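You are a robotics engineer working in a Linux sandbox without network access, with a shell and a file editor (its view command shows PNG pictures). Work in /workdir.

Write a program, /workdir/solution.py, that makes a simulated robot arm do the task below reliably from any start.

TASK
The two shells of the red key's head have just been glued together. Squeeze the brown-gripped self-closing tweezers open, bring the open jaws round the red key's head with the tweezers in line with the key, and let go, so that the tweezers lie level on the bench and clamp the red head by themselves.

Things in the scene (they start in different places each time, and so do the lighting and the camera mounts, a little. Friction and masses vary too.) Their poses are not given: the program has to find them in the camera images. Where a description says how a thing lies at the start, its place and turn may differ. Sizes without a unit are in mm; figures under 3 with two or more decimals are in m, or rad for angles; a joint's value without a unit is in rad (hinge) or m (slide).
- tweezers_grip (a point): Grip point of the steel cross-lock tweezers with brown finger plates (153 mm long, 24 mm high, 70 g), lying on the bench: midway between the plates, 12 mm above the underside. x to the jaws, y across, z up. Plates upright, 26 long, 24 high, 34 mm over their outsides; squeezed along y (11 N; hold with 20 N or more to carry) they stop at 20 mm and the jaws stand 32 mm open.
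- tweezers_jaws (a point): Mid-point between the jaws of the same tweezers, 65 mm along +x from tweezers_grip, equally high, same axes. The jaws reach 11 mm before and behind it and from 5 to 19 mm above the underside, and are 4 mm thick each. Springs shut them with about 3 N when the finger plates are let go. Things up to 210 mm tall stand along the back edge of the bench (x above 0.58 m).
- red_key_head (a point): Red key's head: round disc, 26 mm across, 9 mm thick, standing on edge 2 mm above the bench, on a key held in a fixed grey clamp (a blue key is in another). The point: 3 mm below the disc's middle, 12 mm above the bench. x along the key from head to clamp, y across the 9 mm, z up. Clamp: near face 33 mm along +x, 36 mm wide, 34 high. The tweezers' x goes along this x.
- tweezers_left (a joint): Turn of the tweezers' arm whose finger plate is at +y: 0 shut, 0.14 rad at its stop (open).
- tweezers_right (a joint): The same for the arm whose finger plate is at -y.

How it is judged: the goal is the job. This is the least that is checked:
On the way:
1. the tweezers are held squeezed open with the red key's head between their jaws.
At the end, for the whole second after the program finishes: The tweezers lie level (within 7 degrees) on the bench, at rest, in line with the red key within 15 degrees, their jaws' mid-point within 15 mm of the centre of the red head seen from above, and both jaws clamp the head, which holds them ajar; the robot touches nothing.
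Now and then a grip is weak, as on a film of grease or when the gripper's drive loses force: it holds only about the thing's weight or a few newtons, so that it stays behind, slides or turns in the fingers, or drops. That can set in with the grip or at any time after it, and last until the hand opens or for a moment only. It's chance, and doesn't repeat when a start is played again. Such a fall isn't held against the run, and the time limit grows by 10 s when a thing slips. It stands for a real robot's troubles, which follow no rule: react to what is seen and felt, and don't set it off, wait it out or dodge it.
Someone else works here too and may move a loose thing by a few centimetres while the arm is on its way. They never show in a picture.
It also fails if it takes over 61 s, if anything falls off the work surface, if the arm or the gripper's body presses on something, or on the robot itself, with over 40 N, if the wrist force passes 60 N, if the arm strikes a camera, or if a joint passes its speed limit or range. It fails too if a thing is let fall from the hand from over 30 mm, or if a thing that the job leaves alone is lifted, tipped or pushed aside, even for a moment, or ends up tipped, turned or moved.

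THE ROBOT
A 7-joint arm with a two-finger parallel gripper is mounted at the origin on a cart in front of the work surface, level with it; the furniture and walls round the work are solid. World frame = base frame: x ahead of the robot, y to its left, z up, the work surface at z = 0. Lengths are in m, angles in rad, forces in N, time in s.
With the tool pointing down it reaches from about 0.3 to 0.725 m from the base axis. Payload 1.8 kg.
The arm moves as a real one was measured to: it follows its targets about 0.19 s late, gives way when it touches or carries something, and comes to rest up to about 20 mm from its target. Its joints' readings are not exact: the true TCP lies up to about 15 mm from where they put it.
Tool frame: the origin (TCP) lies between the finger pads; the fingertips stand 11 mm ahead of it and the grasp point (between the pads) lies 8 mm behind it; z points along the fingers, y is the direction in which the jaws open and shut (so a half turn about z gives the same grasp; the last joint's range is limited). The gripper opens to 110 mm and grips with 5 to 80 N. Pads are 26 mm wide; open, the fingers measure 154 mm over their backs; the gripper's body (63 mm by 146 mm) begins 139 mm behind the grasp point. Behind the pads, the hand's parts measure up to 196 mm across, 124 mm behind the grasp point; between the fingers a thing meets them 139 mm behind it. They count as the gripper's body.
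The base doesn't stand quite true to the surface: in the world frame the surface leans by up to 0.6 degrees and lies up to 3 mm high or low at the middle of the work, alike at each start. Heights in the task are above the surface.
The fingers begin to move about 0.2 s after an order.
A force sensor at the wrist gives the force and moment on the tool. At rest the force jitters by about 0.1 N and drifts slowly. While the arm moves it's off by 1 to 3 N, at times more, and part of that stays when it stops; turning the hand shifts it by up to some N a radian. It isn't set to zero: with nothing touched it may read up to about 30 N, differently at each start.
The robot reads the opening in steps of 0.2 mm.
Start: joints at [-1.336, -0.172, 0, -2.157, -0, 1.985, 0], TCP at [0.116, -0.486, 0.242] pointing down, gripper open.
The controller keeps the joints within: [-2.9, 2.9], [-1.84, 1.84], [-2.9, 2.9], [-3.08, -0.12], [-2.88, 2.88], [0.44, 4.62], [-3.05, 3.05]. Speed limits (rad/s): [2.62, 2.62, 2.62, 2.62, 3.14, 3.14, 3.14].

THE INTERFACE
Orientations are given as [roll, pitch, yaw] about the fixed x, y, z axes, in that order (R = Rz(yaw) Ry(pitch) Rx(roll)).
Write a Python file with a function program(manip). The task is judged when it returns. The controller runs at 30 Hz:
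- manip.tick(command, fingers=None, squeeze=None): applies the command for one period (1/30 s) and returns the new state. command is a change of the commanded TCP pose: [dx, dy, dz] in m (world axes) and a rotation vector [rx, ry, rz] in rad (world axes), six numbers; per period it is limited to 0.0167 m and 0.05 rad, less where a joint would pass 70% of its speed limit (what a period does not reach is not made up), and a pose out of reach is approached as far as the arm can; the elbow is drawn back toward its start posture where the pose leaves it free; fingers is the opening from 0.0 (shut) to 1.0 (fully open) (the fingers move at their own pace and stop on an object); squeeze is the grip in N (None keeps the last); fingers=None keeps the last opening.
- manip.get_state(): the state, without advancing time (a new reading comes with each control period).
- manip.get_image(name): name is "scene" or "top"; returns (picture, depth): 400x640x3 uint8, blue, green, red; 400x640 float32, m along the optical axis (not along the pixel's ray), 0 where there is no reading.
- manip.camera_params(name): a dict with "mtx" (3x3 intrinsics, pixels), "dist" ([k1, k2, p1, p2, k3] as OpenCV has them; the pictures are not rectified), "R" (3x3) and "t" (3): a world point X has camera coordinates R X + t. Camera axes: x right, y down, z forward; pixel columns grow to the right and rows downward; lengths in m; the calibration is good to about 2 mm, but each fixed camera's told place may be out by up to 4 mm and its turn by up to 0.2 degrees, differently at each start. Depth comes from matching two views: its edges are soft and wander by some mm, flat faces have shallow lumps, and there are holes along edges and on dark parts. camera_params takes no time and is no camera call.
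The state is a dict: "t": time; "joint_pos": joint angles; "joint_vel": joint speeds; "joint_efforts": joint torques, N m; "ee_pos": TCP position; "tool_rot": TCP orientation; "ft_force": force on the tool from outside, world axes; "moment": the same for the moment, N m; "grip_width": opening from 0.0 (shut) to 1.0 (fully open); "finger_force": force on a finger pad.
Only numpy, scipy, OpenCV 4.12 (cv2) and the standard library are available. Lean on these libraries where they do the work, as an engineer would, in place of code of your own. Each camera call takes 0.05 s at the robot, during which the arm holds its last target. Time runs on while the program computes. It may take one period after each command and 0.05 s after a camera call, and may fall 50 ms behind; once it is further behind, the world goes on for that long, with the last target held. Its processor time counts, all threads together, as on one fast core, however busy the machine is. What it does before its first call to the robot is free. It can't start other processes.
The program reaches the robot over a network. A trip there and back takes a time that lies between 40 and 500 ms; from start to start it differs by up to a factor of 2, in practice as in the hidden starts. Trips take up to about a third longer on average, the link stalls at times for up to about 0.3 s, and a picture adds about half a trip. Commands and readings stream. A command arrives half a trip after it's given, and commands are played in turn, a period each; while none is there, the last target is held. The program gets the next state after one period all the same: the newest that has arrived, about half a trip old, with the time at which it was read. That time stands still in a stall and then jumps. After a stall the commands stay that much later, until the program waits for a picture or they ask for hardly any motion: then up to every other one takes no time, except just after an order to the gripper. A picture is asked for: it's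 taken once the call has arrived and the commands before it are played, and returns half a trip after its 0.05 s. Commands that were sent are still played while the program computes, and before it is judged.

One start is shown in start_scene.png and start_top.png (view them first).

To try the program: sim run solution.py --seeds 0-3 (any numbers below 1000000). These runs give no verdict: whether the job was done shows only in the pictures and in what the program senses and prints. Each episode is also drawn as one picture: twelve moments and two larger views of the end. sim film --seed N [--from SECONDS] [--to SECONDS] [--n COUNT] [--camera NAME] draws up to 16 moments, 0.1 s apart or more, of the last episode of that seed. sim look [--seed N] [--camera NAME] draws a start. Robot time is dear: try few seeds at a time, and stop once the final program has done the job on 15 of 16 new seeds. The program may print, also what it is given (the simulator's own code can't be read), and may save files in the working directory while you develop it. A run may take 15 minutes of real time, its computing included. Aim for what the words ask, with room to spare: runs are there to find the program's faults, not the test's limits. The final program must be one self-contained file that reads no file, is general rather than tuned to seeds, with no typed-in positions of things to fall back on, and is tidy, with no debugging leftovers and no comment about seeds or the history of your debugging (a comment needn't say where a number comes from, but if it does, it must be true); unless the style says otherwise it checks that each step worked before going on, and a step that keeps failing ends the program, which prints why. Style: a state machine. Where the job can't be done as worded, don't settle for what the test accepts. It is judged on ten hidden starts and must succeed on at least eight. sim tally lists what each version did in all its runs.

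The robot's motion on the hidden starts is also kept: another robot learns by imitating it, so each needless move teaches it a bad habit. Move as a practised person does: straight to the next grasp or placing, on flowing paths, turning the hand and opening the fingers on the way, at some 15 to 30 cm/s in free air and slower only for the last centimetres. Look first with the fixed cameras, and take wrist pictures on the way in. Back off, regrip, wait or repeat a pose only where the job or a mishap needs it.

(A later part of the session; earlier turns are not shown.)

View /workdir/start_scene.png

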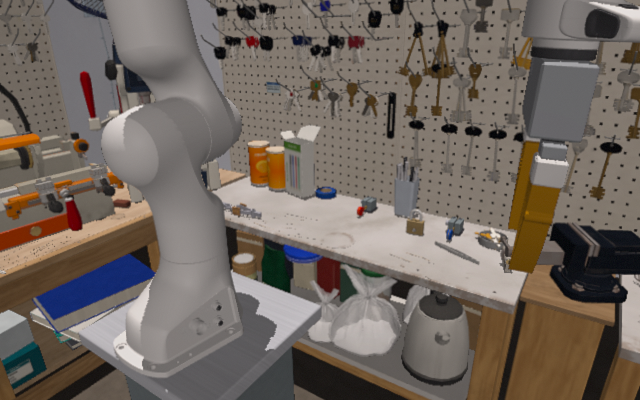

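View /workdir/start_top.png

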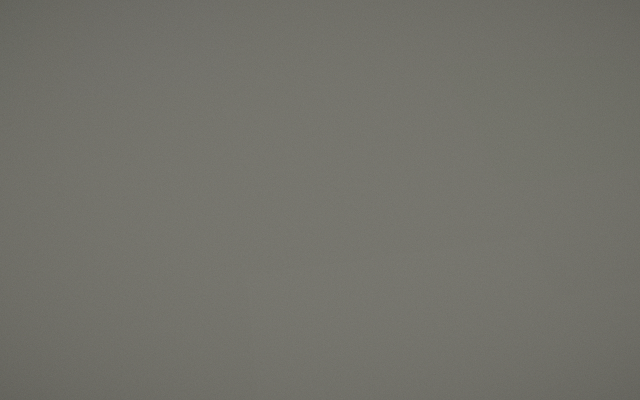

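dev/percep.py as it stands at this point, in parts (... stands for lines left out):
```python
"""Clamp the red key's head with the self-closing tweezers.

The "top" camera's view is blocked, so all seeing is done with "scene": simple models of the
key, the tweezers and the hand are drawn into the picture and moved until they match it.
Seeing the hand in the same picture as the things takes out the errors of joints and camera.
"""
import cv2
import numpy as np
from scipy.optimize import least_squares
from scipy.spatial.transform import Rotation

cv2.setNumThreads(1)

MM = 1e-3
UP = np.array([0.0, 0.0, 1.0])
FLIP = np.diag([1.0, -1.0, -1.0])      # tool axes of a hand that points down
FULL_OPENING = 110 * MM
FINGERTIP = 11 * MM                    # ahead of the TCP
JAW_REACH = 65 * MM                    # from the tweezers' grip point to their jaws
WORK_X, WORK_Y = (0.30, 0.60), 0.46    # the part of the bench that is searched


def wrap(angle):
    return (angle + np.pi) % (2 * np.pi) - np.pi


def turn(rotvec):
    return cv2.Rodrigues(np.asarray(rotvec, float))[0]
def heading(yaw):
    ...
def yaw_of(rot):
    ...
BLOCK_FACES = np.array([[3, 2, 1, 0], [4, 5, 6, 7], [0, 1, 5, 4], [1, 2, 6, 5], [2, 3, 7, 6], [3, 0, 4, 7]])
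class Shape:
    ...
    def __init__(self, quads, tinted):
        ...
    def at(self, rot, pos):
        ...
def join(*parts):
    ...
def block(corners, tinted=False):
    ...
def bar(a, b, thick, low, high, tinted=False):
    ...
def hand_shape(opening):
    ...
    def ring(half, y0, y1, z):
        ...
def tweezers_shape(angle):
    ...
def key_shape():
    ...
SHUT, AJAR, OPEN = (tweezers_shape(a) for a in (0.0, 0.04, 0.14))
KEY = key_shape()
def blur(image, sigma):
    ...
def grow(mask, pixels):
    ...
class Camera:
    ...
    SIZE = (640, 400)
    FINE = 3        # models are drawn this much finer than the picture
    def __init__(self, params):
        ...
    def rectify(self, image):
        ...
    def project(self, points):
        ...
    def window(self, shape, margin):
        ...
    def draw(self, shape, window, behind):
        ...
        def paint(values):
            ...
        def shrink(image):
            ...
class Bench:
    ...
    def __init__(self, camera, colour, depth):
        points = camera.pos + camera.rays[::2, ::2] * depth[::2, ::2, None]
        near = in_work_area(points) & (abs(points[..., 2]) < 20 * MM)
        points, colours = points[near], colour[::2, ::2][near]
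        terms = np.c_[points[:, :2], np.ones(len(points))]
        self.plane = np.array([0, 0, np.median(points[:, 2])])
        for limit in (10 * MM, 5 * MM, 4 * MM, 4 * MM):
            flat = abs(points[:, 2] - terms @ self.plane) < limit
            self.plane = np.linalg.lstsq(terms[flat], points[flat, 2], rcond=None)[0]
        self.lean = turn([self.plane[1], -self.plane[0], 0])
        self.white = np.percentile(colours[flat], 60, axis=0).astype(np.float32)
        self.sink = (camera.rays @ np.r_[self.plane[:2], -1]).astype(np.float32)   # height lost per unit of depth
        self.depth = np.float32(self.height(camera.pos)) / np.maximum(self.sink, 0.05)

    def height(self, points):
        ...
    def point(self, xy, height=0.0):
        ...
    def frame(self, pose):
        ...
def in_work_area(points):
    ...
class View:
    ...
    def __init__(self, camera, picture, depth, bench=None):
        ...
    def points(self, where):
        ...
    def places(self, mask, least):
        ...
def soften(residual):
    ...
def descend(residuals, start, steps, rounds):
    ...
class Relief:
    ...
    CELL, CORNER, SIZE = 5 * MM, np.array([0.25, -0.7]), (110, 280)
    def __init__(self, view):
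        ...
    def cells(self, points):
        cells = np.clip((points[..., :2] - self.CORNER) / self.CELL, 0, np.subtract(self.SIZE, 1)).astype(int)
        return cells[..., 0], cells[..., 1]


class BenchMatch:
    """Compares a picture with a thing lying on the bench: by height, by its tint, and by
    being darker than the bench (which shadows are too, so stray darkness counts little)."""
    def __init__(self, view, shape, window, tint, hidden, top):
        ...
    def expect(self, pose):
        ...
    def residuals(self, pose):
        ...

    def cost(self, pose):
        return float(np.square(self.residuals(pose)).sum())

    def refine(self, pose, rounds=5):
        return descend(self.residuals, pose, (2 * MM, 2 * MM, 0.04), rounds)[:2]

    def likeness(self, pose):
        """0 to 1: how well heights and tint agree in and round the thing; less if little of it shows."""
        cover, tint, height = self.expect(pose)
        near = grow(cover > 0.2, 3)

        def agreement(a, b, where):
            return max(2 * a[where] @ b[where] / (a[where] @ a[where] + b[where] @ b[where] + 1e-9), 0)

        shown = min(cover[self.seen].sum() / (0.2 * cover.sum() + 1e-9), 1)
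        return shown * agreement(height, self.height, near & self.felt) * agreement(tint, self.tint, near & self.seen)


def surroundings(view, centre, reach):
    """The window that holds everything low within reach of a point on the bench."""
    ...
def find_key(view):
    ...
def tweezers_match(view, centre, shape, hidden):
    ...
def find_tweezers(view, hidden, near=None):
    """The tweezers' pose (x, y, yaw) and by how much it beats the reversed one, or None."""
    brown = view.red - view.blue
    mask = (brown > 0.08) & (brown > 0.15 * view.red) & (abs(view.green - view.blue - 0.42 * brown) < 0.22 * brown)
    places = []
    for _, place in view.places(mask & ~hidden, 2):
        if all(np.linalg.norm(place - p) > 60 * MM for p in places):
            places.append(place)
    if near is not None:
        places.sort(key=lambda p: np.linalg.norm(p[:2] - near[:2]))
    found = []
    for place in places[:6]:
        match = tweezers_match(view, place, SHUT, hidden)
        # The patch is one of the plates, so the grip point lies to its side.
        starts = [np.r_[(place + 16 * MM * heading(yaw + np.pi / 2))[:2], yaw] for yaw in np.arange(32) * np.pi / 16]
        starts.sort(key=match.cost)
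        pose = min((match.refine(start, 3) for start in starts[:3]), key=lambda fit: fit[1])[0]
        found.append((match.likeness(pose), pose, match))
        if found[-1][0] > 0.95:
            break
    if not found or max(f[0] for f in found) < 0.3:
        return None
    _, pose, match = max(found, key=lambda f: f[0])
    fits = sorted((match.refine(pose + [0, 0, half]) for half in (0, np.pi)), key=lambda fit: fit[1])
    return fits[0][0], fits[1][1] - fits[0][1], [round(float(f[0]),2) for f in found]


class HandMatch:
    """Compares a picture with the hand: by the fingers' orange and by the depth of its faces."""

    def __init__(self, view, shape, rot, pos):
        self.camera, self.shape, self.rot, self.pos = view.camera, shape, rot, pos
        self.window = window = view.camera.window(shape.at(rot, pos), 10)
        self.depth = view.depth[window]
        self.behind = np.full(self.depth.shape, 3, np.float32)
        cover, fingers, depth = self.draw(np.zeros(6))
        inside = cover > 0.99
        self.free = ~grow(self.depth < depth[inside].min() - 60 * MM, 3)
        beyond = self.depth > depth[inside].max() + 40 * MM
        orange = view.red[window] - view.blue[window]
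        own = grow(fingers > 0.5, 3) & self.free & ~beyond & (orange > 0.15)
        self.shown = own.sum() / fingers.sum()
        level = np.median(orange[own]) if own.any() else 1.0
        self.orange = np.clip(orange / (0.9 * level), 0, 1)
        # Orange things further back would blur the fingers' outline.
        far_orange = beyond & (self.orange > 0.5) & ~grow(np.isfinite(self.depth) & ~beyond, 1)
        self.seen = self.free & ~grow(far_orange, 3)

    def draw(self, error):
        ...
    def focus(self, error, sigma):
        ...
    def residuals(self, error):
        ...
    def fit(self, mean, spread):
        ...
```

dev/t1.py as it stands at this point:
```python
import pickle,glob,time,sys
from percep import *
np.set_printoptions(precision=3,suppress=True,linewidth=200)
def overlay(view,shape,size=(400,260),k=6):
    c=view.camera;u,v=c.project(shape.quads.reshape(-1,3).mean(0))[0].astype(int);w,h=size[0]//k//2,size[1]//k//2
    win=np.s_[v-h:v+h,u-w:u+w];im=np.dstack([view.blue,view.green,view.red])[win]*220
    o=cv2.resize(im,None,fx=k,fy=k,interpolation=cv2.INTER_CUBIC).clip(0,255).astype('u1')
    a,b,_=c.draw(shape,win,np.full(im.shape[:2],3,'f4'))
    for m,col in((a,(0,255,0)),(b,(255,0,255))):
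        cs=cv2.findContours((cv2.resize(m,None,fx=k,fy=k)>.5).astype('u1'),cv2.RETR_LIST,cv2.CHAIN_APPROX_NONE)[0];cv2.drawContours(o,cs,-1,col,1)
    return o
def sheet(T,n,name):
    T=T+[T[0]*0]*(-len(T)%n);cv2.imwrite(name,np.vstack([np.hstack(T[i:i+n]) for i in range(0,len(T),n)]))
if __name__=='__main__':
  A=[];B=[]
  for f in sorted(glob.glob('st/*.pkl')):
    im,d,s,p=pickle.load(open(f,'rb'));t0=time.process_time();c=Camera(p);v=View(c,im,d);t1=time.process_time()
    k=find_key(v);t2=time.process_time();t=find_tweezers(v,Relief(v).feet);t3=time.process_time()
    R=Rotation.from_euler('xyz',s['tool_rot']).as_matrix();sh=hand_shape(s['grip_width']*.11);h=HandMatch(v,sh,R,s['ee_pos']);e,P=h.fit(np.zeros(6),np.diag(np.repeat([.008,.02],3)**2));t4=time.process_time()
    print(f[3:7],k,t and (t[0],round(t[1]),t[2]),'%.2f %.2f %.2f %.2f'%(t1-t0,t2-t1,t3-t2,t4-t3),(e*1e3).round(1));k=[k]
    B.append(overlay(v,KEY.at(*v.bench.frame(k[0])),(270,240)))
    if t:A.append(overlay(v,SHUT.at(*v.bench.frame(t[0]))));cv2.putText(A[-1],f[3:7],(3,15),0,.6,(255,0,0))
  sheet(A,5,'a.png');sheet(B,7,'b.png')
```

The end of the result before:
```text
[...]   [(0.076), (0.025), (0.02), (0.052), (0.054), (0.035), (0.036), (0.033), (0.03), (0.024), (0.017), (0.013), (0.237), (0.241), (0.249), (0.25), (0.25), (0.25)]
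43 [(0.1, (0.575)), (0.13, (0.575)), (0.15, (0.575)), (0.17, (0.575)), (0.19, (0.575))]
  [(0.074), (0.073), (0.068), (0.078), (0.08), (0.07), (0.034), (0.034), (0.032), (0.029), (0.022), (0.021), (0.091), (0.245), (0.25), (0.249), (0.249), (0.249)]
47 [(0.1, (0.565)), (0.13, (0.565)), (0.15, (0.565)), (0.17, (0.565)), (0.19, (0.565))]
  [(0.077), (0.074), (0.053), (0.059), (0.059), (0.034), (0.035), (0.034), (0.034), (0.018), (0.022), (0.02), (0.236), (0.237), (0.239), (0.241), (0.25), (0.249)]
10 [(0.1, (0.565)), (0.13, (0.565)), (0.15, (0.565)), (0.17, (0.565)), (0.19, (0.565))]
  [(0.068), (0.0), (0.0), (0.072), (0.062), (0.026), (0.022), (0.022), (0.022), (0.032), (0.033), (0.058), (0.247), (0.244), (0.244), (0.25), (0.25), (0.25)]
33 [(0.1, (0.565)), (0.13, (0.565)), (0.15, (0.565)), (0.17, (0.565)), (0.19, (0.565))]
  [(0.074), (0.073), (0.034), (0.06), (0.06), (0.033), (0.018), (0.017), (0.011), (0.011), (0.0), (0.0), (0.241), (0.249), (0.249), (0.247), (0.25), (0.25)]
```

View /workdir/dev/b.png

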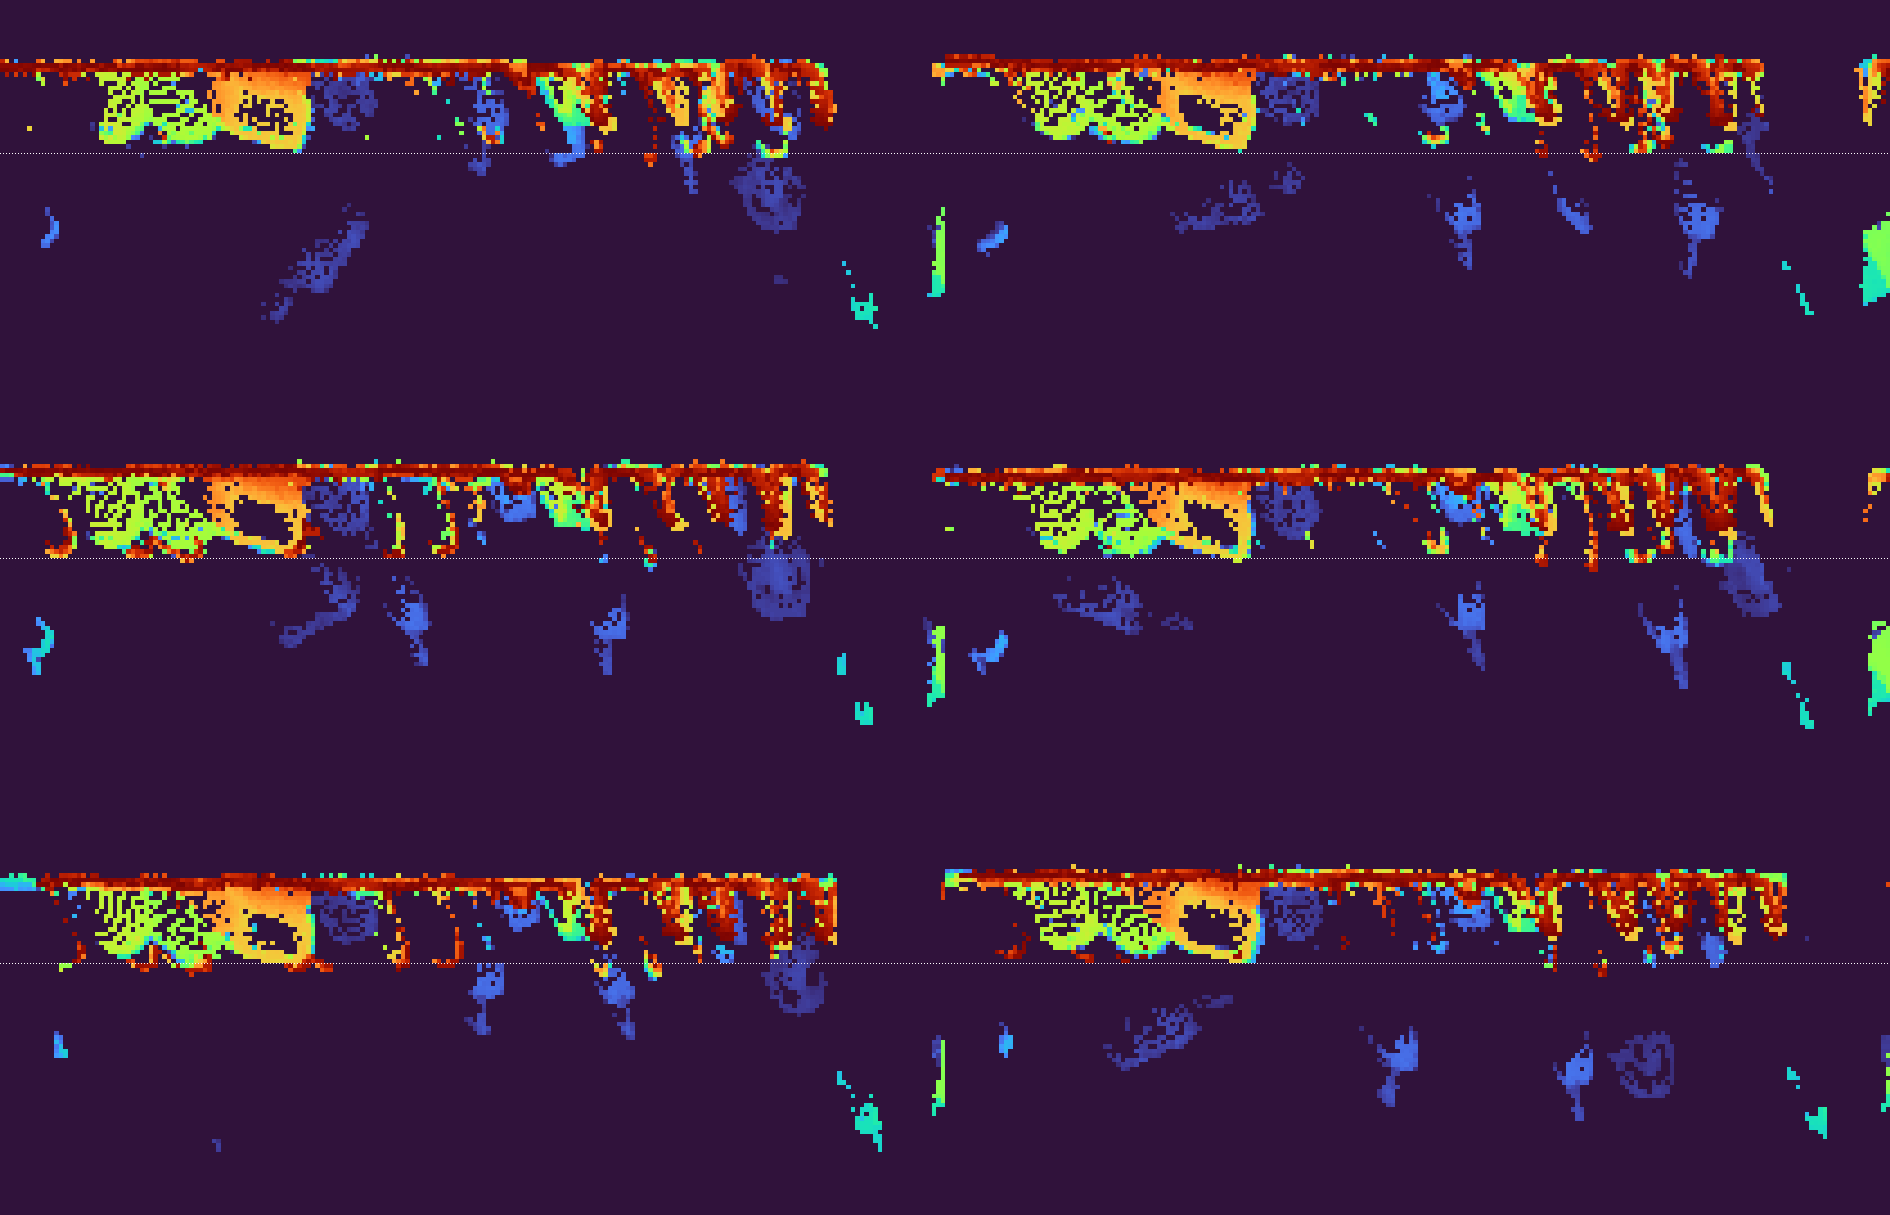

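```bash
cd /workdir/dev; python3 - <<'E'
s=open('percep.py').read()
s=s.replace("from scipy.optimize import least_squares\n","from scipy.ndimage import uniform_filter1d\n")
s=s.replace('''WORK_X, WORK_Y = (0.30, 0.60), 0.46    # the part of the bench that is searched
''','''WORK_X, WORK_Y = (0.30, 0.60), 0.46    # the part of the bench that is searched
PERIOD = 1 / 30
''')
s=s.replace('''        self.lean = turn(''','''        self.edge = np.percentile(points[flat & (abs(points[:, 1]) < 0.25), 0], 0.5)
        self.lean = turn(''')
s=s.replace('''        return cells[..., 0], cells[..., 1]
''','''        return cells[..., 0], cells[..., 1]

    def under(self, points):
        """The height of whatever stands under or close beside each point."""
        return cv2.dilate(self.heights, np.ones((7, 7), np.uint8))[self.cells(points)]
''')
s=s.replace('''    """The tweezers' pose (x, y, yaw) and by how much it beats the reversed one, or None."""''','''    """The tweezers' pose (x, y, yaw), or None. near is the pose they were last known to have."""''')
i=s.index("        if found[-1][0] > 0.95");j=s.index("class HandMatch")
s=s[:i]+'''        if found[-1][0] > 0.65:
            break
    likeness, pose, match = max(found, key=lambda f: f[0], default=(0, None, None))
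    if likeness < 0.48:
        return None
    # Jaws and tail look much alike; in doubt, they point the way they did before.
    fits = [match.refine(pose + [0, 0, half]) for half in (0, np.pi)]
    return min(fits, key=lambda fit: fit[1] - (0 if near is None else 15 * np.cos(fit[0][2] - near[2])))[0]


'''+s[j:]
s=s.replace('''        self.free = ~grow(self.depth < depth[inside].min() - 60 * MM, 3)''','''        self.free = ~grow(self.depth < depth[inside].min() - 60 * MM, 3)''')
s+='''

class Hold:
    """How the tweezers sit in the hand: the grip point's place along tool x and z, their pitch
    between the pads, and whether the jaws point along +x (sense 1) or -x (sense -1)."""

    def __init__(self, along, ahead, pitch, sense):
        self.values, self.sense = np.array([along, ahead, pitch]), sense
        self.rot = turn([0, pitch, 0]) @ FLIP @ np.diag([sense, sense, 1.0])
        self.pos = np.array([along, 0, ahead]) - 12 * MM * self.rot[:, 2]
        self.shape = OPEN.at(self.rot, self.pos)

    def hand_for(self, rot, pos):
        """The hand's frame that brings the tweezers to the given one."""
        hand = rot @ self.rot.T
        return hand, pos - hand @ self.pos


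def find_hold(view, empty_depth, fingers, rot, pos, believed):
    """The hold as the picture shows it, given the depth picture of the scene without the hand."""
    reach = join(*[OPEN.at(turn([0, pitch, 0]), 0) for pitch in (-0.8, 0, 0.8)])
    window = view.camera.window(reach.at(rot, pos), 6)
    depth, light = view.depth[window], view.blue[window]
    distance = view.camera.project(pos)[1]
    # Depth beyond the hand only tells that nothing is there; holes lie along edges and tell nothing.
    limit = np.float32(distance + 0.25)
    behind = np.fmin(np.where(empty_depth[window] > distance - 0.05, empty_depth[window], limit), limit)
    valid = np.isfinite(depth) & ~grow(depth < distance - 0.15, 3)
    depth = np.minimum(depth, limit)[valid]
    bright = np.clip((light - 0.75) / 0.2, 0, 1)

    def residuals(values, sense):
        shape = join(fingers, Hold(*values, sense).shape).at(rot, pos)
        cover, _, drawn = view.camera.draw(shape, window, behind)
        doubt = soften((values - believed.values) / (4 * MM, 2 * MM, 0.04))
        return np.concatenate([0.5 * soften((blur(drawn, 1.1)[valid] - depth) / (25 * MM)),
                               0.5 * soften((blur(cover, 0.6) * bright).ravel() / 0.6), 2 * doubt])

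    fits = []
    for sense in (believed.sense, -believed.sense):
        starts = [believed.values + [along, 0, pitch] for along in (0, -10 * MM, 10 * MM)
                  for pitch in (0, -0.2, 0.2, -0.45, 0.45, -0.8, 0.8)]
        start = min(starts, key=lambda values: np.square(residuals(values, sense)).sum())
        values, cost, _ = descend(lambda v: residuals(v, sense), start, (2 * MM, 1.5 * MM, 0.04), 4)
        fits.append((cost + 10 * (sense != believed.sense), Hold(*values, sense)))
        DBG('hold',sense,values,cost)
    return min(fits, key=lambda fit: fit[0])[1]
'''
open('percep.py','w').write(s)
E
cat > ctrl.py <<'E'


# ------------------------------------------------------------------ moving
# A hand pose is six numbers: the TCP, the tilt about world x and y, and the yaw (not wrapped).

def frame_of(pose):
    return turn([pose[3], pose[4], 0]) @ turn(pose[5] * UP) @ FLIP, pose[:3]


def pose_of(rot, pos, yaw_near):
    tilt = np.cross(UP, -rot[:, 2])
    tilt /= np.sinc(np.arcsin(min(np.linalg.norm(tilt), 1)) / np.pi)
    return np.r_[pos, tilt[:2], yaw_near + wrap(yaw_of(turn(-tilt) @ rot) - yaw_near)]


def at_height(pose, z):
    return np.r_[pose[:2], z, pose[3:]]


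class Calibration:
    """Kalman filter for the gap between the hand's reading and where the camera sees the hand.
    Its state: offsets of the 7 joints, the camera's shift and turn, and a further turn of the hand."""
    LINKS = ((0, 0.333, 0), (0, 0, -1), (0, 0.316, 1), (0.0825, 0, 1), (-0.0825, 0.384, -1), (0, 0, 1), (0.088, 0, 1))

    def __init__(self):
        self.eye = np.zeros(3)
        self.mean = np.zeros(16)
        self.spread = np.diag(np.repeat([0.012, 3 * MM, 0.002, 0.0], [7, 3, 3, 3]) ** 2)

    def jacobian(self, state):
        rot, origin, axes, origins = np.eye(3), np.zeros(3), [], []
        for (a, d, twist), angle in zip(self.LINKS, state["joint_pos"]):
            origin = origin + a * rot[:, 0]
            rot = rot @ turn([twist * np.pi / 2, 0, 0]) @ turn(angle * UP)
            origin = origin + d * rot[:, 2]
            axes.append(rot[:, 2])
            origins.append(origin)
        one, none, tcp = np.eye(3), np.zeros((3, 3)), state["ee_pos"]
        return np.block([[np.cross(axes, tcp - origins).T, one, np.cross(one, tcp - self.eye).T, none],
                         [np.transpose(axes), none, one, one]])

    def error(self, state):
        return self.jacobian(state) @ self.mean

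    def update(self, view, shape, state):
        self.eye = view.camera.pos
        self.spread += np.diag(np.repeat([0, 1.5 * MM, 0, 0.006], [7, 3, 3, 3]) ** 2)
        jac = self.jacobian(state)
        mean, spread = jac @ self.mean, jac @ self.spread @ jac.T
        rot = Rotation.from_euler("xyz", state["tool_rot"]).as_matrix()
        match = HandMatch(view, shape, rot, state["ee_pos"])
        if match.shown > 0.15:
            seen, seen_spread = match.fit(mean, spread)
            DBG('hand',match.shown,mean*1e3,seen*1e3)
            gain = self.spread @ jac.T @ np.linalg.inv(spread)
            self.mean += gain @ (seen - mean)
            self.spread -= gain @ (spread - seen_spread) @ gain.T


class Arm:
    """Follows paths given in the camera's world. The arm is late and sticks short of its target,
    so the shortfall is learnt whenever it moves slowly, and added to the command."""
    TURN_SPEED = 1.25

    def __init__(self, manip):
        self.manip, self.calibration = manip, Calibration()
        self.state = manip.get_state()
        self.pose = np.r_[np.zeros(5), self.state["tool_rot"][2]]
        self.forces = deque(maxlen=3)
        self.read(self.state)
        self.sent = deque([self.reading] * 45, maxlen=45)
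        self.lag = 12.0                    # periods from a command to its reading
        self.shortfall = np.zeros(6)
        self.tare()

    def read(self, state):
        self.state = state
        self.reading = pose_of(Rotation.from_euler("xyz", state["tool_rot"]).as_matrix(), state["ee_pos"], self.pose[5])
        self.error = self.calibration.error(state)
        self.pose = self.reading + self.error
        self.opening = state["grip_width"] * FULL_OPENING
        self.forces.append(state["ft_force"])

    def tare(self):
        self.rest_force = np.median(self.forces, axis=0)

    @property
    def force(self):
        return np.median(self.forces, axis=0) - self.rest_force

    @property
    def target(self):
        return self.sent[-1] + self.error - self.shortfall

    def step(self, target, opening=None, squeeze=None, learn=True):
        command = target - self.error + self.shortfall
        last = self.sent[-1]
        command = last + (command - last) / max(1, np.linalg.norm((command - last)[:3]) / 0.016,
                                                np.linalg.norm((command - last)[3:]) / 0.049)
        twist = Rotation.from_matrix(frame_of(command)[0] @ frame_of(last)[0].T).as_rotvec()
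        self.sent.append(command)
        before, time = self.reading, self.state["t"]
        self.read(self.manip.tick(np.r_[command[:3] - last[:3], twist],
                                  fingers=None if opening is None else opening / FULL_OPENING, squeeze=squeeze))
        LOG(self,target)
        if learn and self.state["t"] > time:
            self.learn((self.reading - before) / (self.state["t"] - time))

    def learn(self, velocity):
        sent = np.array(self.sent)[::-1]
        lag = int(round(self.lag))
        if np.linalg.norm(velocity[:3]) > 0.15:
            self.lag += 0.1 * (min(np.linalg.norm(sent[:, :3] - self.reading[:3], axis=1).argmin(), 36) - self.lag)
        speed = np.maximum(abs(velocity), abs(sent[max(lag - 3, 0)] - sent[lag + 3]) / (6 * PERIOD))
        if np.linalg.norm(speed[:2]) > 0.05 or speed[5] > 0.25:
            self.shortfall *= 0.9
            return
        limit = np.repeat([20 * MM, 0.06], 3)
        news = np.clip(sent[lag] - self.reading - self.shortfall, -limit / 2, limit / 2)
        news[2] *= speed[2] < 0.035
        self.shortfall = np.clip(self.shortfall + 0.1 * news, -limit, limit)

    def plan(self, *legs):
        """Targets, one a period, through the legs (pose, speed) with the corners rounded."""
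        poses, times = [self.target], [0.0]
        for pose, speed in legs:
            change = pose - poses[-1]
            times.append(times[-1] + max(np.linalg.norm(change[:3]) / speed,
                                         np.linalg.norm(change[3:]) / self.TURN_SPEED, 1e-3))
            poses.append(pose)
        clock = np.arange(-5 * PERIOD, times[-1] + 7 * PERIOD, PERIOD)
        path = np.column_stack([np.interp(clock, times, column) for column in np.transpose(poses)])
        for width in (7, 5):
            path = uniform_filter1d(path, width, axis=0, mode="nearest")
        return path

    def move(self, *legs, until=lambda: False, settle=0.0, **gripper):
        """Follow the legs and hold the end for settle seconds. Returns False if until() ended it."""
        path = self.plan(*legs)
        for target in [*path, *[path[-1]] * int(settle / PERIOD)]:
            self.step(target, **gripper)
            gripper = {}
            if until():
                return False
        return True

    def wait(self, seconds, until=lambda: False, learn=True, **gripper):
        """Hold the target for seconds plus the arm's lag. Returns True if until() ended it."""
        target = self.target
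        for _ in range(int(seconds / PERIOD + self.lag)):
            if until():
                return True
            self.step(target, learn=learn, **gripper)
            gripper = {}
        return until()

    def ease(self):
        """Stop pressing down: bring the commanded height back to the hand's."""
        self.shortfall[2] = 0
        target = self.target
        for z in np.linspace(target[2], max(self.pose[2] - 1 * MM, target[2]), 4):
            self.step(at_height(target, z), learn=False)


# ------------------------------------------------------------------ the job

class Failure(Exception):
    """The job cannot be finished."""


class Job:
    """A state machine: each state is a method that returns the next, or None when the job is done.

    survey > approach > grasp > carry > aim > lower > release > check is the way when all goes well;
    set_down, back_off and search lead back to approach after a mishap."""
    TRAVEL, CARRY, DESCENT, CREEP = 0.28, 0.24, 0.08, 0.025     # m/s
    WIDE, RELEASED = 60 * MM, 50 * MM      # openings to pass over the plates and to let go of them
    SQUEEZE = 35.0
    TIP_GAP = 3 * MM                       # fingertips above the bench at the grasp
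    BACK = 0.572                           # the hand stays in front of the tall things
    WRIST_RANGE = 2.95
    TIME_LIMIT = 56.0
    TRIES = 4

    def __init__(self, manip):
        self.manip, self.arm = manip, Arm(manip)
        self.camera = Camera(manip.camera_params("scene"))
        self.bench = self.relief = self.empty_depth = self.hidden = None
        self.key = self.tweezers = self.hold = None
        self.mishaps = Counter()

    def run(self):
        state = self.survey
        while state:
            DBG('state',state.__name__,self.arm.state['t'],self.arm.pose,self.arm.opening*1e3,self.arm.lag)
            state = state()
            if state == self.approach and self.arm.state["t"] > self.TIME_LIMIT - 6:
                raise Failure("no time is left for another try")

    def mishap(self, what, remedy):
        print(f"{self.arm.state['t']:.1f} s: {what}")
        self.mishaps[what] += 1
        if self.mishaps[what] >= self.TRIES:
            raise Failure(f"{what}, {self.TRIES} times")
        return remedy

    # -- senses

    def look(self):
        """Take a picture and find the hand in it."""
        picture, depth = self.manip.get_image("scene")
        state = self.manip.get_state()
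        PIC(picture,depth,state,self)
        view = View(self.camera, picture, depth, self.bench)
        shape = hand_shape(state["grip_width"] * FULL_OPENING)
        self.arm.calibration.update(view, join(shape, self.hold.shape) if self.hold else shape, state)
        self.arm.read(state)
        self.arm.tare()
        return view

    def bumped(self):
        return np.linalg.norm(self.arm.force) > 15

    def gripping(self):
        """Whether the fingers hold the plates at their stop."""
        return 14 * MM < self.arm.opening < 23 * MM and self.arm.state["finger_force"] > 12

    def in_plain_view(self, point, margin):
        """Whether the line of sight to a point passes the robot's shoulder by margin."""
        eye, ray = self.camera.pos[:2], point[:2] - self.camera.pos[:2]
        return (eye[1] * ray[0] - eye[0] * ray[1]) / np.linalg.norm(ray) < -margin

    def tip_height(self):
        return self.bench.height(self.arm.pose[:3]) - FINGERTIP

    # -- plans

    def wrist_yaw(self, pose):
        """The yaw nearest to the pose's that the last joint can reach there."""
        bearing = np.arctan2(pose[1], pose[0])
        return np.clip(pose[5], bearing - self.WRIST_RANGE, bearing + self.WRIST_RANGE)

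    def jaw_goal(self):
        """The tweezers' pose with the jaws on the head; deeper if the plates would overhang the bench."""
        along = heading(self.key[2])[:2]
        grip = self.key[:2] - JAW_REACH * along
        return np.r_[grip + np.clip(self.bench.edge + 2 * MM - grip[0], 0, 7 * MM) * along, self.key[2]]

    def hand_pose(self, tweezers, hold, yaw_near):
        """The hand's pose that lays the held tweezers at (x, y, yaw), with the least turning."""
        pose = pose_of(*hold.hand_for(*self.bench.frame(tweezers)), yaw_near)
        options = [pose + [0, 0, 0, 0, 0, full] for full in (0, -2 * np.pi, 2 * np.pi)]
        pose = min(options, key=lambda p: abs(p[5] - yaw_near) + 60 * abs(p[5] - self.wrist_yaw(p)))
        pose[5] = self.wrist_yaw(pose)
        return pose

    def grasp_pose(self):
        """The hand's pose on the plates: the way round that needs the least turning in all,
        and leaning away from the tall things if its body would reach them."""
        yaw, options = self.arm.pose[5], []
        for sense in (1, -1):
            hold = Hold(0, FINGERTIP + self.TIP_GAP - 12 * MM, 0, sense)
            for near in (yaw, yaw - np.pi, yaw + np.pi):
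                pick = self.hand_pose(self.tweezers, hold, near)
                place = self.hand_pose(self.jaw_goal(), hold, pick[5])
                askew = abs(np.sin(pick[5] - self.tweezers[2])) + 2 * abs(np.sin(place[5] - self.key[2]))
                early = 0.5 if np.linalg.norm(pick[:2] - self.arm.pose[:2]) > 0.3 else 1.5
                options.append((early * abs(pick[5] - yaw) + abs(place[5] - pick[5]) + 20 * askew, pick))
        pose = min(options, key=lambda option: option[0])[1]
        across = np.sin(pose[5])
        excess = pose[0] + 73 * MM * abs(across) + 31 * MM * abs(np.cos(pose[5])) - self.BACK
        lean = np.clip(excess / (0.15 * max(abs(across), 0.3)), 0, 0.25)
        pose[3:5] -= lean * np.sign(across) * heading(pose[5])[:2]
        pose[2] += lean * (self.WIDE / 2 - 5 * MM)
        return pose

    def safe_height(self, poses, reach):
        """The TCP height at which all within reach of the hand's x axis passes over the things
        along the way, with room for thin tops that the depth picture misses."""
        way = np.concatenate([np.linspace(a, b, 30) for a, b in zip(poses, poses[1:])])
        axes = np.c_[np.cos(way[:, 5]), np.sin(way[:, 5])]
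        points = np.concatenate([way[:, :2] + r * axes for r in np.linspace(-reach, reach, 7)]
                                + [way[:, :2] + r * axes[:, ::-1] * [-1, 1] for r in (-35 * MM, 35 * MM)])
        tallest = self.relief.under(points[points[:, 0] < self.BACK - 25 * MM]).max(initial=20 * MM)
        return self.bench.point(poses[-1], min(tallest, 70 * MM) + 28 * MM + FINGERTIP + self.TIP_GAP)[2]

    def route(self, goal):
        """Poses from the hand to goal, bowed outward to keep clear of the robot's base."""
        start = self.arm.target
        middle = (start[:2] + goal[:2]) / 2
        radius = np.linalg.norm(middle)
        bow = middle / radius * np.clip(0.41 - radius, 0, 0.15 * np.linalg.norm(goal[:2] - start[:2]))
        share = np.linspace(0, 1, 21)[1:, None]
        return start + share * (goal - start) + 4 * share * (1 - share) * np.r_[bow, np.zeros(4)]

    def free_spot(self):
        """The nearest pose where the tweezers, as they point now, lie clear of things and in view."""
        rot, pos = frame_of(self.arm.pose)
        yaw = yaw_of(rot @ self.hold.rot)
        spots = np.mgrid[self.bench.edge + 0.05:self.BACK - 0.08:0.01, -0.2:WORK_Y - 0.1:0.01].reshape(2, -1).T
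        spots = spots[[self.in_plain_view(spot, 0.1) for spot in spots]]
        outline = np.mgrid[-0.08:0.081:0.02, -0.04:0.041:0.02].reshape(2, -1).T @ turn(yaw * UP)[:2, :2].T
        taken = (self.relief.under(spots[:, None] + outline) > 0).sum(1)
        return np.r_[spots[np.argmin(np.linalg.norm(spots - pos[:2], axis=1) + 0.1 * taken)], yaw]

    # -- states

    def survey(self):
        view = self.look()
        self.bench, self.relief, self.empty_depth = view.bench, Relief(view), view.depth
        self.key = find_key(view)
        if self.key is None:
            return self.mishap("the red key is not to be seen", self.survey)
        window = np.s_[0:Camera.SIZE[1], 0:Camera.SIZE[0]]
        window = self.camera.window(KEY.at(*self.bench.frame(self.key)), 3)
        self.hidden = self.relief.feet.copy()
        self.hidden[window] |= grow(self.camera.draw(KEY.at(*self.bench.frame(self.key)), window, self.bench.depth[window])[0] > 0.3, 1)
        self.tweezers = find_tweezers(view, self.hidden)
        DBG('found',self.key,self.tweezers,self.bench.edge)
        return self.search if self.tweezers is None else self.approach

    def search(self):
        """Look for the tweezers from aside, where the arm hides least of the bench."""
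        side = np.array([0.36, -0.25, 0.16, 0, 0, self.arm.pose[5]])
        side[5] = self.wrist_yaw(side)
        self.arm.move(*[(pose, self.TRAVEL) for pose in self.route(side)], settle=0.3, opening=self.WIDE)
        found = find_tweezers(self.look(), self.hidden, self.tweezers)
        if found is None:
            return self.mishap("the tweezers are not to be seen", self.search)
        self.tweezers = found
        return self.approach

    def approach(self):
        """Go above the tweezers, or as near as leaves them in view, and see if they are still there."""
        pick = self.grasp_pose()
        if np.linalg.norm(pick[:2] - self.arm.pose[:2]) < 0.08:
            return self.grasp
        route = self.route(at_height(pick, self.safe_height(self.route(pick)[-5:], 15 * MM)))
        if not self.in_plain_view(pick, 0.105):
            route = [route[0], *[pose for pose in route[1:] if self.in_plain_view(pose, 0.15)]]
        if not self.arm.move(*[(pose, self.TRAVEL) for pose in route], until=self.bumped, settle=0.25, opening=self.WIDE):
            return self.mishap("the hand met something on its way", self.back_off)
        view = self.look()
        match = tweezers_match(view, self.tweezers, SHUT, self.hidden)
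        seen = match.refine(self.tweezers)[0]
        DBG('relook',seen,seen-self.tweezers,match.likeness(seen))
        if np.linalg.norm(seen[:2] - self.tweezers[:2]) < 6 * MM and match.likeness(seen) > 0.45:
            self.tweezers = (self.tweezers + seen) / 2
            return self.grasp
        seen = find_tweezers(view, self.hidden, self.tweezers)
        DBG('refound',seen)
        if seen is not None and np.linalg.norm(seen[:2] - self.tweezers[:2]) < 0.15:
            self.tweezers = seen
        elif match.shown(self.tweezers) > 0.3:
            return self.mishap("the tweezers are gone from their place", self.search)
        return self.grasp

    def grasp(self):
        arm, pick = self.arm, self.grasp_pose()
        over = self.safe_height([arm.pose, pick], 15 * MM)
        far = np.linalg.norm(pick[:2] - arm.pose[:2]) > 30 * MM or abs(pick[5] - arm.pose[5]) > 0.3
        legs = [(at_height(pick, over), self.CARRY)] if far else []
        legs += [(at_height(pick, pick[2] + 32 * MM), self.DESCENT), (at_height(pick, pick[2] + 8 * MM), self.DESCENT),
                 (pick, self.CREEP)]

        def touched():
            return arm.force[2] > (5 if self.tip_height() < 12 * MM else 8) or self.bumped()

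        def arrived():
            off = frame_of(pick)[0].T @ (arm.pose - pick)[:3]
            return (abs(off) < (3.5 * MM, 6 * MM, 2 * MM)).all()

        if arm.move(*legs, until=touched, opening=self.WIDE):
            arm.wait(0.6, until=lambda: arrived() or touched())
        if touched():
            arm.ease()
            if arm.pose[2] > pick[2] + 7 * MM:
                return self.mishap("the fingers came down on something", self.back_off)
        DBG('closing',(arm.pose-pick)*1e3,arm.force)
        if not arm.wait(0.7, until=self.gripping, learn=False, opening=0.0, squeeze=self.SQUEEZE):
            return self.mishap("the grip did not open the tweezers", self.back_off)
        rot, pos = frame_of(arm.pose)
        lying, origin = self.bench.frame(self.tweezers)
        grip, jaws = rot.T @ (origin + 12 * MM * UP - pos), rot.T @ lying[:, 0]
        self.hold = Hold(grip[0], grip[2], -np.arctan(jaws[2] / jaws[0]), np.sign(jaws[0]))
        DBG('held',self.hold.values,self.hold.sense)
        return self.carry

    def carry(self):
        arm = self.arm
        start = arm.target
        place = self.hand_pose(self.jaw_goal(), self.hold, start[5])
        corners = [start, place]
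        turning_room = self.BACK - 95 * MM
        if start[0] > turning_room and abs(place[5] - start[5]) > 0.2:
            corners.insert(1, np.r_[turning_room, start[1] + 0.1 * (place[1] - start[1]), start[2], 0, 0, start[5]])
        height = self.safe_height(corners, 77 * MM)
        legs = [(at_height(start, max(height - 8 * MM, start[2])), 0.14)]
        legs += [(at_height(pose, height), self.CARRY) for pose in corners[1:]]
        if arm.move(*legs, until=lambda: self.bumped() or not self.gripping(), settle=0.25):
            return self.aim
        return self.mishap("the hand met something on its way", self.set_down) if self.gripping() else self.slipped()

    def slipped(self):
        self.arm.wait(0.0)
        if self.arm.opening < 10 * MM:
            return self.mishap("the tweezers slipped out of the fingers", self.back_off)
        return self.mishap("the grip went slack", self.set_down)

    def aim(self):
        """Above the key: see where the hand is and how the tweezers sit in it."""
        view = self.look()
        if not self.gripping():
            return self.slipped()
        believed = self.hold
        self.hold = find_hold(view, self.empty_depth, hand_shape(self.arm.opening), *frame_of(self.arm.pose), believed)
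        along, ahead, pitch = self.hold.values
        if abs(along) > 16 * MM or ahead > 16 * MM or abs(pitch) > 0.2:
            return self.mishap("the tweezers have shifted in the fingers", self.set_down)
        if self.hold.sense != believed.sense:
            return self.mishap("the tweezers are held tail first", self.carry)
        return self.lower

    def lower(self):
        """Bring the jaws down astride the head until the tweezers rest on the bench."""
        arm = self.arm
        place = self.hand_pose(self.jaw_goal(), self.hold, arm.pose[5])

        def stopped():
            return arm.force[2] > (4.5 if arm.pose[2] < place[2] + 10 * MM else 7) or self.bumped() or not self.gripping()

        if arm.move((at_height(place, place[2] + 36 * MM), self.DESCENT), (at_height(place, place[2] + 12 * MM), 0.05),
                    (at_height(place, place[2] - 12 * MM), 0.8 * self.CREEP), until=stopped):
            arm.wait(0.3, until=stopped)
        pressed = arm.force[2] > 3
        DBG('touch',(arm.pose-place)*1e3,arm.force)
        arm.ease()
        off = arm.pose - place
        if self.gripping() and pressed and off[2] < 7 * MM and np.linalg.norm(off[:2]) < 7 * MM:
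            return self.release
        if not self.gripping():
            return self.release if off[2] < 7 * MM else self.slipped()
        return self.mishap("the jaws did not come down round the head", self.carry)

    def let_go(self):
        """Open slowly while the jaws close, then rise straight off the plates."""
        arm = self.arm
        target = arm.target
        for opening in [*np.linspace(arm.opening, 36 * MM, 10), self.RELEASED]:
            arm.step(target, opening=opening, learn=False)
        if not arm.wait(0.5, until=lambda: arm.opening > self.RELEASED - 5 * MM, learn=False):
            raise Failure("the fingers do not open")
        self.hold = None
        top = self.bench.point(target, 75 * MM + FINGERTIP)[2]
        arm.move((at_height(target, min(target[2] + 25 * MM, top)), 0.1), (at_height(target, top), 0.18), settle=0.15)

    def release(self):
        self.let_go()
        self.tweezers = self.jaw_goal()
        return self.check

    def check(self):
        view = self.look()
        match = tweezers_match(view, self.tweezers, AJAR, self.hidden)
        seen = match.refine(self.tweezers)[0]
        DBG('check',seen,match.likeness(seen))
        if match.likeness(seen) < 0.45:
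            seen = find_tweezers(view, self.hidden, self.tweezers)
            if seen is None:
                raise Failure("the tweezers were let go at the key, but cannot be made out there")
        off = turn(-self.key[2] * UP)[:2, :2] @ (seen[:2] + JAW_REACH * heading(seen[2])[:2] - self.key[:2])
        askew = wrap(seen[2] - self.key[2])
        if abs(off[0]) < 13 * MM and abs(off[1]) < 7 * MM and abs(askew) < np.radians(12):
            print(f"{self.arm.state['t']:.1f} s: done; the jaws are {off[0] / MM:+.1f} mm along and {off[1] / MM:+.1f} mm "
                  f"across from the head's middle, {np.degrees(askew):+.1f} degrees from its line")
            return None
        self.tweezers = seen
        return self.mishap("the tweezers do not clamp the head squarely", self.approach)

    def set_down(self):
        """Lay badly held tweezers on a free spot, pressing them level, so as to take them anew."""
        arm = self.arm
        self.tweezers = self.free_spot()
        spot = self.hand_pose(self.tweezers, Hold(0, 0, 0, self.hold.sense), arm.pose[5])
        height = max(self.safe_height([arm.pose, spot], 77 * MM), arm.pose[2])
        legs = [(at_height(arm.target, height), 0.14), (at_height(spot, height), self.CARRY)]
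        legs = legs if np.linalg.norm(spot[:2] - arm.pose[:2]) > 15 * MM else []

        def down():
            return arm.force[2] > (5 if arm.pose[2] < spot[2] + 10 * MM else 20) or arm.opening < 10 * MM

        if arm.move(*legs, (at_height(spot, spot[2] + 15 * MM), self.DESCENT),
                    (at_height(spot, spot[2] - 8 * MM), self.CREEP), until=down):
            arm.wait(0.3, until=down)
        arm.ease()
        return self.back_off

    def back_off(self):
        """Open, rise and find the tweezers again."""
        self.let_go()
        found = find_tweezers(self.look(), self.hidden, self.tweezers)
        DBG('back',found)
        if found is None:
            return self.search
        self.tweezers = found
        return self.approach


def program(manip):
    try:
        Job(manip).run()
    except Failure as reason:
        print(f"gave up: {reason}")
E
python3 - <<'E'
s=open('percep.py').read()
s=s.replace('import cv2\n','from collections import Counter, deque\n\nimport cv2\n')
s=s.replace('''    def likeness(self, pose):''','''    def shown(self, pose):
        """The share of the thing that nothing hides."""
        cover = self.expect(pose)[0]
        return cover[self.seen].sum() / (cover.sum() + 1e-9)

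    def likeness(self, pose):''').replace("shown = min(cover[self.seen].sum() / (0.2 * cover.sum() + 1e-9), 1)","shown = min(self.shown(pose) / 0.2, 1)")
open('full.py','w').write(s+open('ctrl.py').read())
E
cat > mk.py <<'E'
"""full.py -> solution.py (no debug lines) and dbg.py (with logging)"""
import re,sys
s=open('/workdir/dev/full.py').read()
open('/workdir/solution.py','w').write(re.sub(r'(?m)^\s*?(DBG|LOG|PIC)\(.*\n','',s))
open('/workdir/dev/dbg.py','w').write(s+'''
import pickle
np.set_printoptions(precision=3,suppress=True,linewidth=200)
_L=[];_P=[]
def DBG(*a): print(*[round(float(x),3) if isinstance(x,(float,np.floating)) else x for x in a])
def LOG(arm,t): _L.append((np.array(t),arm.pose.copy(),arm.shortfall.copy(),arm.state,arm.force))
def PIC(im,d,s,job): _P.append((im,d,s,job.hold and (job.hold.values,job.hold.sense),job.arm.calibration.mean.copy(),job.tweezers,job.key))
_prog=program
def program(manip):
    p=manip.camera_params('scene')
    try: _prog(manip)
    finally:
        n='%d'%abs(p['t'][0]*1e6);print('ID',n);pickle.dump((_L,_P,p),open('/workdir/dev/runs/%s.pkl'%n,'wb'))
'''+(open(sys.argv[1]).read() if len(sys.argv)>1 else ''))
E
cat > run.sh <<'E'
#!/bin/bash
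cd /workdir; python3 dev/mk.py $2; sim run dev/dbg.py --seeds $1 > dev/log.txt 2>&1; cat dev/log.txt >> dev/all.txt; cat dev/log.txt
python3 - <<'F'
import re,os
for s,n in re.findall(r'seed (\d+): .*?ID (\d+)',open('dev/log.txt').read(),re.S): os.rename('dev/runs/%s.pkl'%n,'dev/runs/s%s.pkl'%s)
F
E
chmod +x run.sh; mkdir -p runs; python3 mk.py; cat > fake.py <<'E'
import pickle,sys,dbg,numpy as np
im,d,s,p=pickle.load(open('st/s037.pkl','rb'))
class M:
    def get_state(_): return s
    def camera_params(_,n): return p
    def get_image(_,n): return im,d
import glob
for f in sorted(glob.glob('st/*.pkl')):
    im,d,s,p=pickle.load(open(f,'rb'));D=dbg.DBG;dbg.DBG=lambda *a:0
    j=dbg.Job(M());j.survey();g=j.grasp_pose();h=dbg.Hold(0,.002,0,np.sign(np.cos(g[5]-j.tweezers[2])));pl=j.hand_pose(j.jaw_goal(),h,g[5])
    j.hold=h
    print(f[3:7],j.tweezers,g,pl,h.sense,j.in_plain_view(g,.105),'%.3f %.3f'%(j.safe_height(j.route(g)[-5:],.015),j.safe_height([g,pl],.077)),j.free_spot())
E
python3 fake.py
```

```text
s000 [0.433 0.378 9.003] [ 0.433  0.378  0.017 -0.009 -0.003 -0.422] [ 0.416 -0.229  0.023 -0.009 -0.003 -3.013] -1.0 False 0.066 0.073 [ 0.385 -0.19   1.774]
s008 [0.419 0.308 7.293] [ 0.419  0.308  0.015 -0.012 -0.009  1.01 ] [ 0.459  0.089  0.018 -0.012 -0.009 -0.145] 1.0 False 0.063 0.067 [ 0.392 -0.2   -1.361]
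s010 [0.4   0.353 4.419] [ 0.399  0.354  0.018 -0.012 -0.012 -1.864] [ 0.447 -0.184  0.025 -0.012 -0.012  0.213] 1.0 False 0.066 0.086 [ 0.387 -0.2   -1.369]
s011 [0.449 0.384 9.176] [ 0.449  0.384  0.008 -0.012 -0.002 -0.249] [ 0.388  0.054  0.012 -0.012 -0.002  2.821] -1.0 False 0.056 0.070 [ 0.388 -0.2    1.781]
s020 [0.46  0.286 4.005] [ 0.46   0.286  0.019 -0.011 -0.005 -2.279] [ 0.392  0.107  0.021 -0.011 -0.005  0.286] 1.0 False 0.082 0.084 [ 0.385 -0.2   -1.367]
s021 [0.456 0.401 5.871] [ 0.456  0.401  0.019 -0.01  -0.009 -0.412] [ 0.422  0.191  0.021 -0.01  -0.009 -0.306] 1.0 False 0.069 0.079 [ 0.391 -0.2   -1.36 ]
s022 [0.478 0.145 0.319] [ 0.478  0.145  0.012 -0.011 -0.004  0.319] [ 0.382 -0.024  0.013 -0.011 -0.004  0.182] 1.0 True 0.073 0.074 [ 0.388 -0.15  -1.362]
s025 [0.431 0.261 0.537] [ 0.431  0.261  0.011 -0.011 -0.006  0.537] [ 0.331 -0.239  0.016 -0.011 -0.006  0.146] 1.0 False 0.059 0.080 [ 0.388  0.11  -1.369]
s028 [0.41  0.245 7.419] [ 0.41   0.245  0.011 -0.011 -0.005 -2.006] [ 0.422 -0.06   0.014 -0.011 -0.005 -2.892] -1.0 False 0.063 0.073 [ 0.387 -0.2    1.778]
s030 [0.449 0.172 8.653] [ 0.449  0.173  0.014 -0.013 -0.006 -0.772] [ 0.508  0.015  0.017 -0.013 -0.006  2.811] -1.0 True 0.063 0.066 [ 0.392 -0.2    1.775]
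s032 [0.505 0.401 4.03 ] [ 0.505  0.401  0.012 -0.065 -0.066 -2.253] [ 0.424  0.114  0.013 -0.014 -0.003  0.046] 1.0 False 0.058 0.074 [ 0.387 -0.2   -1.367]
s033 [0.506 0.269 5.291] [ 0.505  0.269  0.016  0.039 -0.084 -0.993] [ 0.352 -0.177  0.018 -0.011 -0.007  0.008] 1.0 True 0.064 0.080 [ 0.39  -0.06  -1.368]
s035 [0.428 0.365 0.125] [ 0.428  0.365  0.012 -0.013 -0.003  0.125] [ 0.351  0.063  0.016 -0.013 -0.003  0.223] 1.0 False 0.060 0.077 [ 0.388 -0.2   -1.366]
s037 [0.523 0.198 5.106] [ 0.523  0.199  0.015  0.066 -0.206 -1.178] [ 0.398 -0.282  0.017 -0.017 -0.006 -0.299] 1.0 True 0.058 0.081 [ 0.393 -0.2   -1.366]
s042 [0.472 0.275 0.211] [ 0.472  0.275  0.012 -0.014 -0.001  0.211] [ 0.43  -0.173  0.019 -0.014 -0.001  0.134] 1.0 True 0.066 0.082 [ 0.388 -0.2   -1.366]
s043 [0.533 0.154 5.468] [ 0.533  0.154  0.025  0.164 -0.186 -0.815] [ 0.399 -0.139  0.02  -0.008 -0.005 -0.13 ] 1.0 True 0.081 0.083 [ 0.393 -0.2   -1.362]
s044 [0.435 0.185 4.597] [ 0.435  0.186  0.018 -0.011 -0.005 -1.686] [ 0.389 -0.192  0.022 -0.011 -0.005 -0.11 ] 1.0 True 0.084 0.085 [ 0.391 -0.09  -1.362]
s045 [0.459 0.296 0.325] [ 0.459  0.296  0.012 -0.013 -0.002  0.325] [ 0.447  0.085  0.015 -0.013 -0.002  0.057] 1.0 False 0.060 0.072 [ 0.387 -0.2   -1.362]
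s047 [0.517 0.324 4.516] [ 0.517  0.324  0.018 -0.044 -0.161 -1.767] [ 0.389 -0.306  0.021 -0.013 -0.008  0.212] 1.0 True 0.064 0.085 [ 0.389 -0.19  -1.36 ]
s050 [0.433 0.387 0.445] [ 0.433  0.387  0.01  -0.013 -0.002  0.445] [ 0.365 -0.147  0.016 -0.013 -0.002  0.009] 1.0 False 0.058 0.078 [ 0.389 -0.04  -1.363]
s052 [0.462 0.292 5.814] [ 0.462  0.292  0.016 -0.011 -0.003 -0.47 ] [ 0.436 -0.108  0.02  -0.011 -0.003 -0.329] 1.0 False 0.067 0.074 [ 0.387 -0.2   -1.366]
s056 [0.42  0.287 5.555] [ 0.42   0.287  0.018 -0.01  -0.002 -0.728] [ 0.461 -0.198  0.022 -0.01  -0.002 -0.053] 1.0 False 0.068 0.077 [ 0.388 -0.2   -1.364]
s059 [0.422 0.278 4.209] [ 0.422  0.278  0.013 -0.012 -0.005 -2.074] [ 0.337  0.112  0.015 -0.012 -0.005  0.26 ] 1.0 False 0.073 0.074 [ 0.385 -0.2   -1.367]
s060 [0.482 0.139 0.55 ] [ 0.482  0.139  0.013 -0.014 -0.004 -2.591] [ 0.367 -0.234  0.017 -0.014 -0.004 -2.837] -1.0 True 0.075 0.080 [ 0.39  -0.09   1.778]
s065 [0.47  0.389 6.232] [ 0.47   0.389  0.01  -0.011 -0.006 -0.051] [ 0.407  0.009  0.013 -0.011 -0.006 -0.338] 1.0 False 0.058 0.073 [ 0.394 -0.16  -1.362]
s067 [0.444 0.247 6.117] [ 0.444  0.247  0.01  -0.015 -0.006 -0.166] [ 0.425 -0.121  0.015 -0.015 -0.006 -0.14 ] 1.0 True 0.058 0.070 [ 0.387 -0.2   -1.363]
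```

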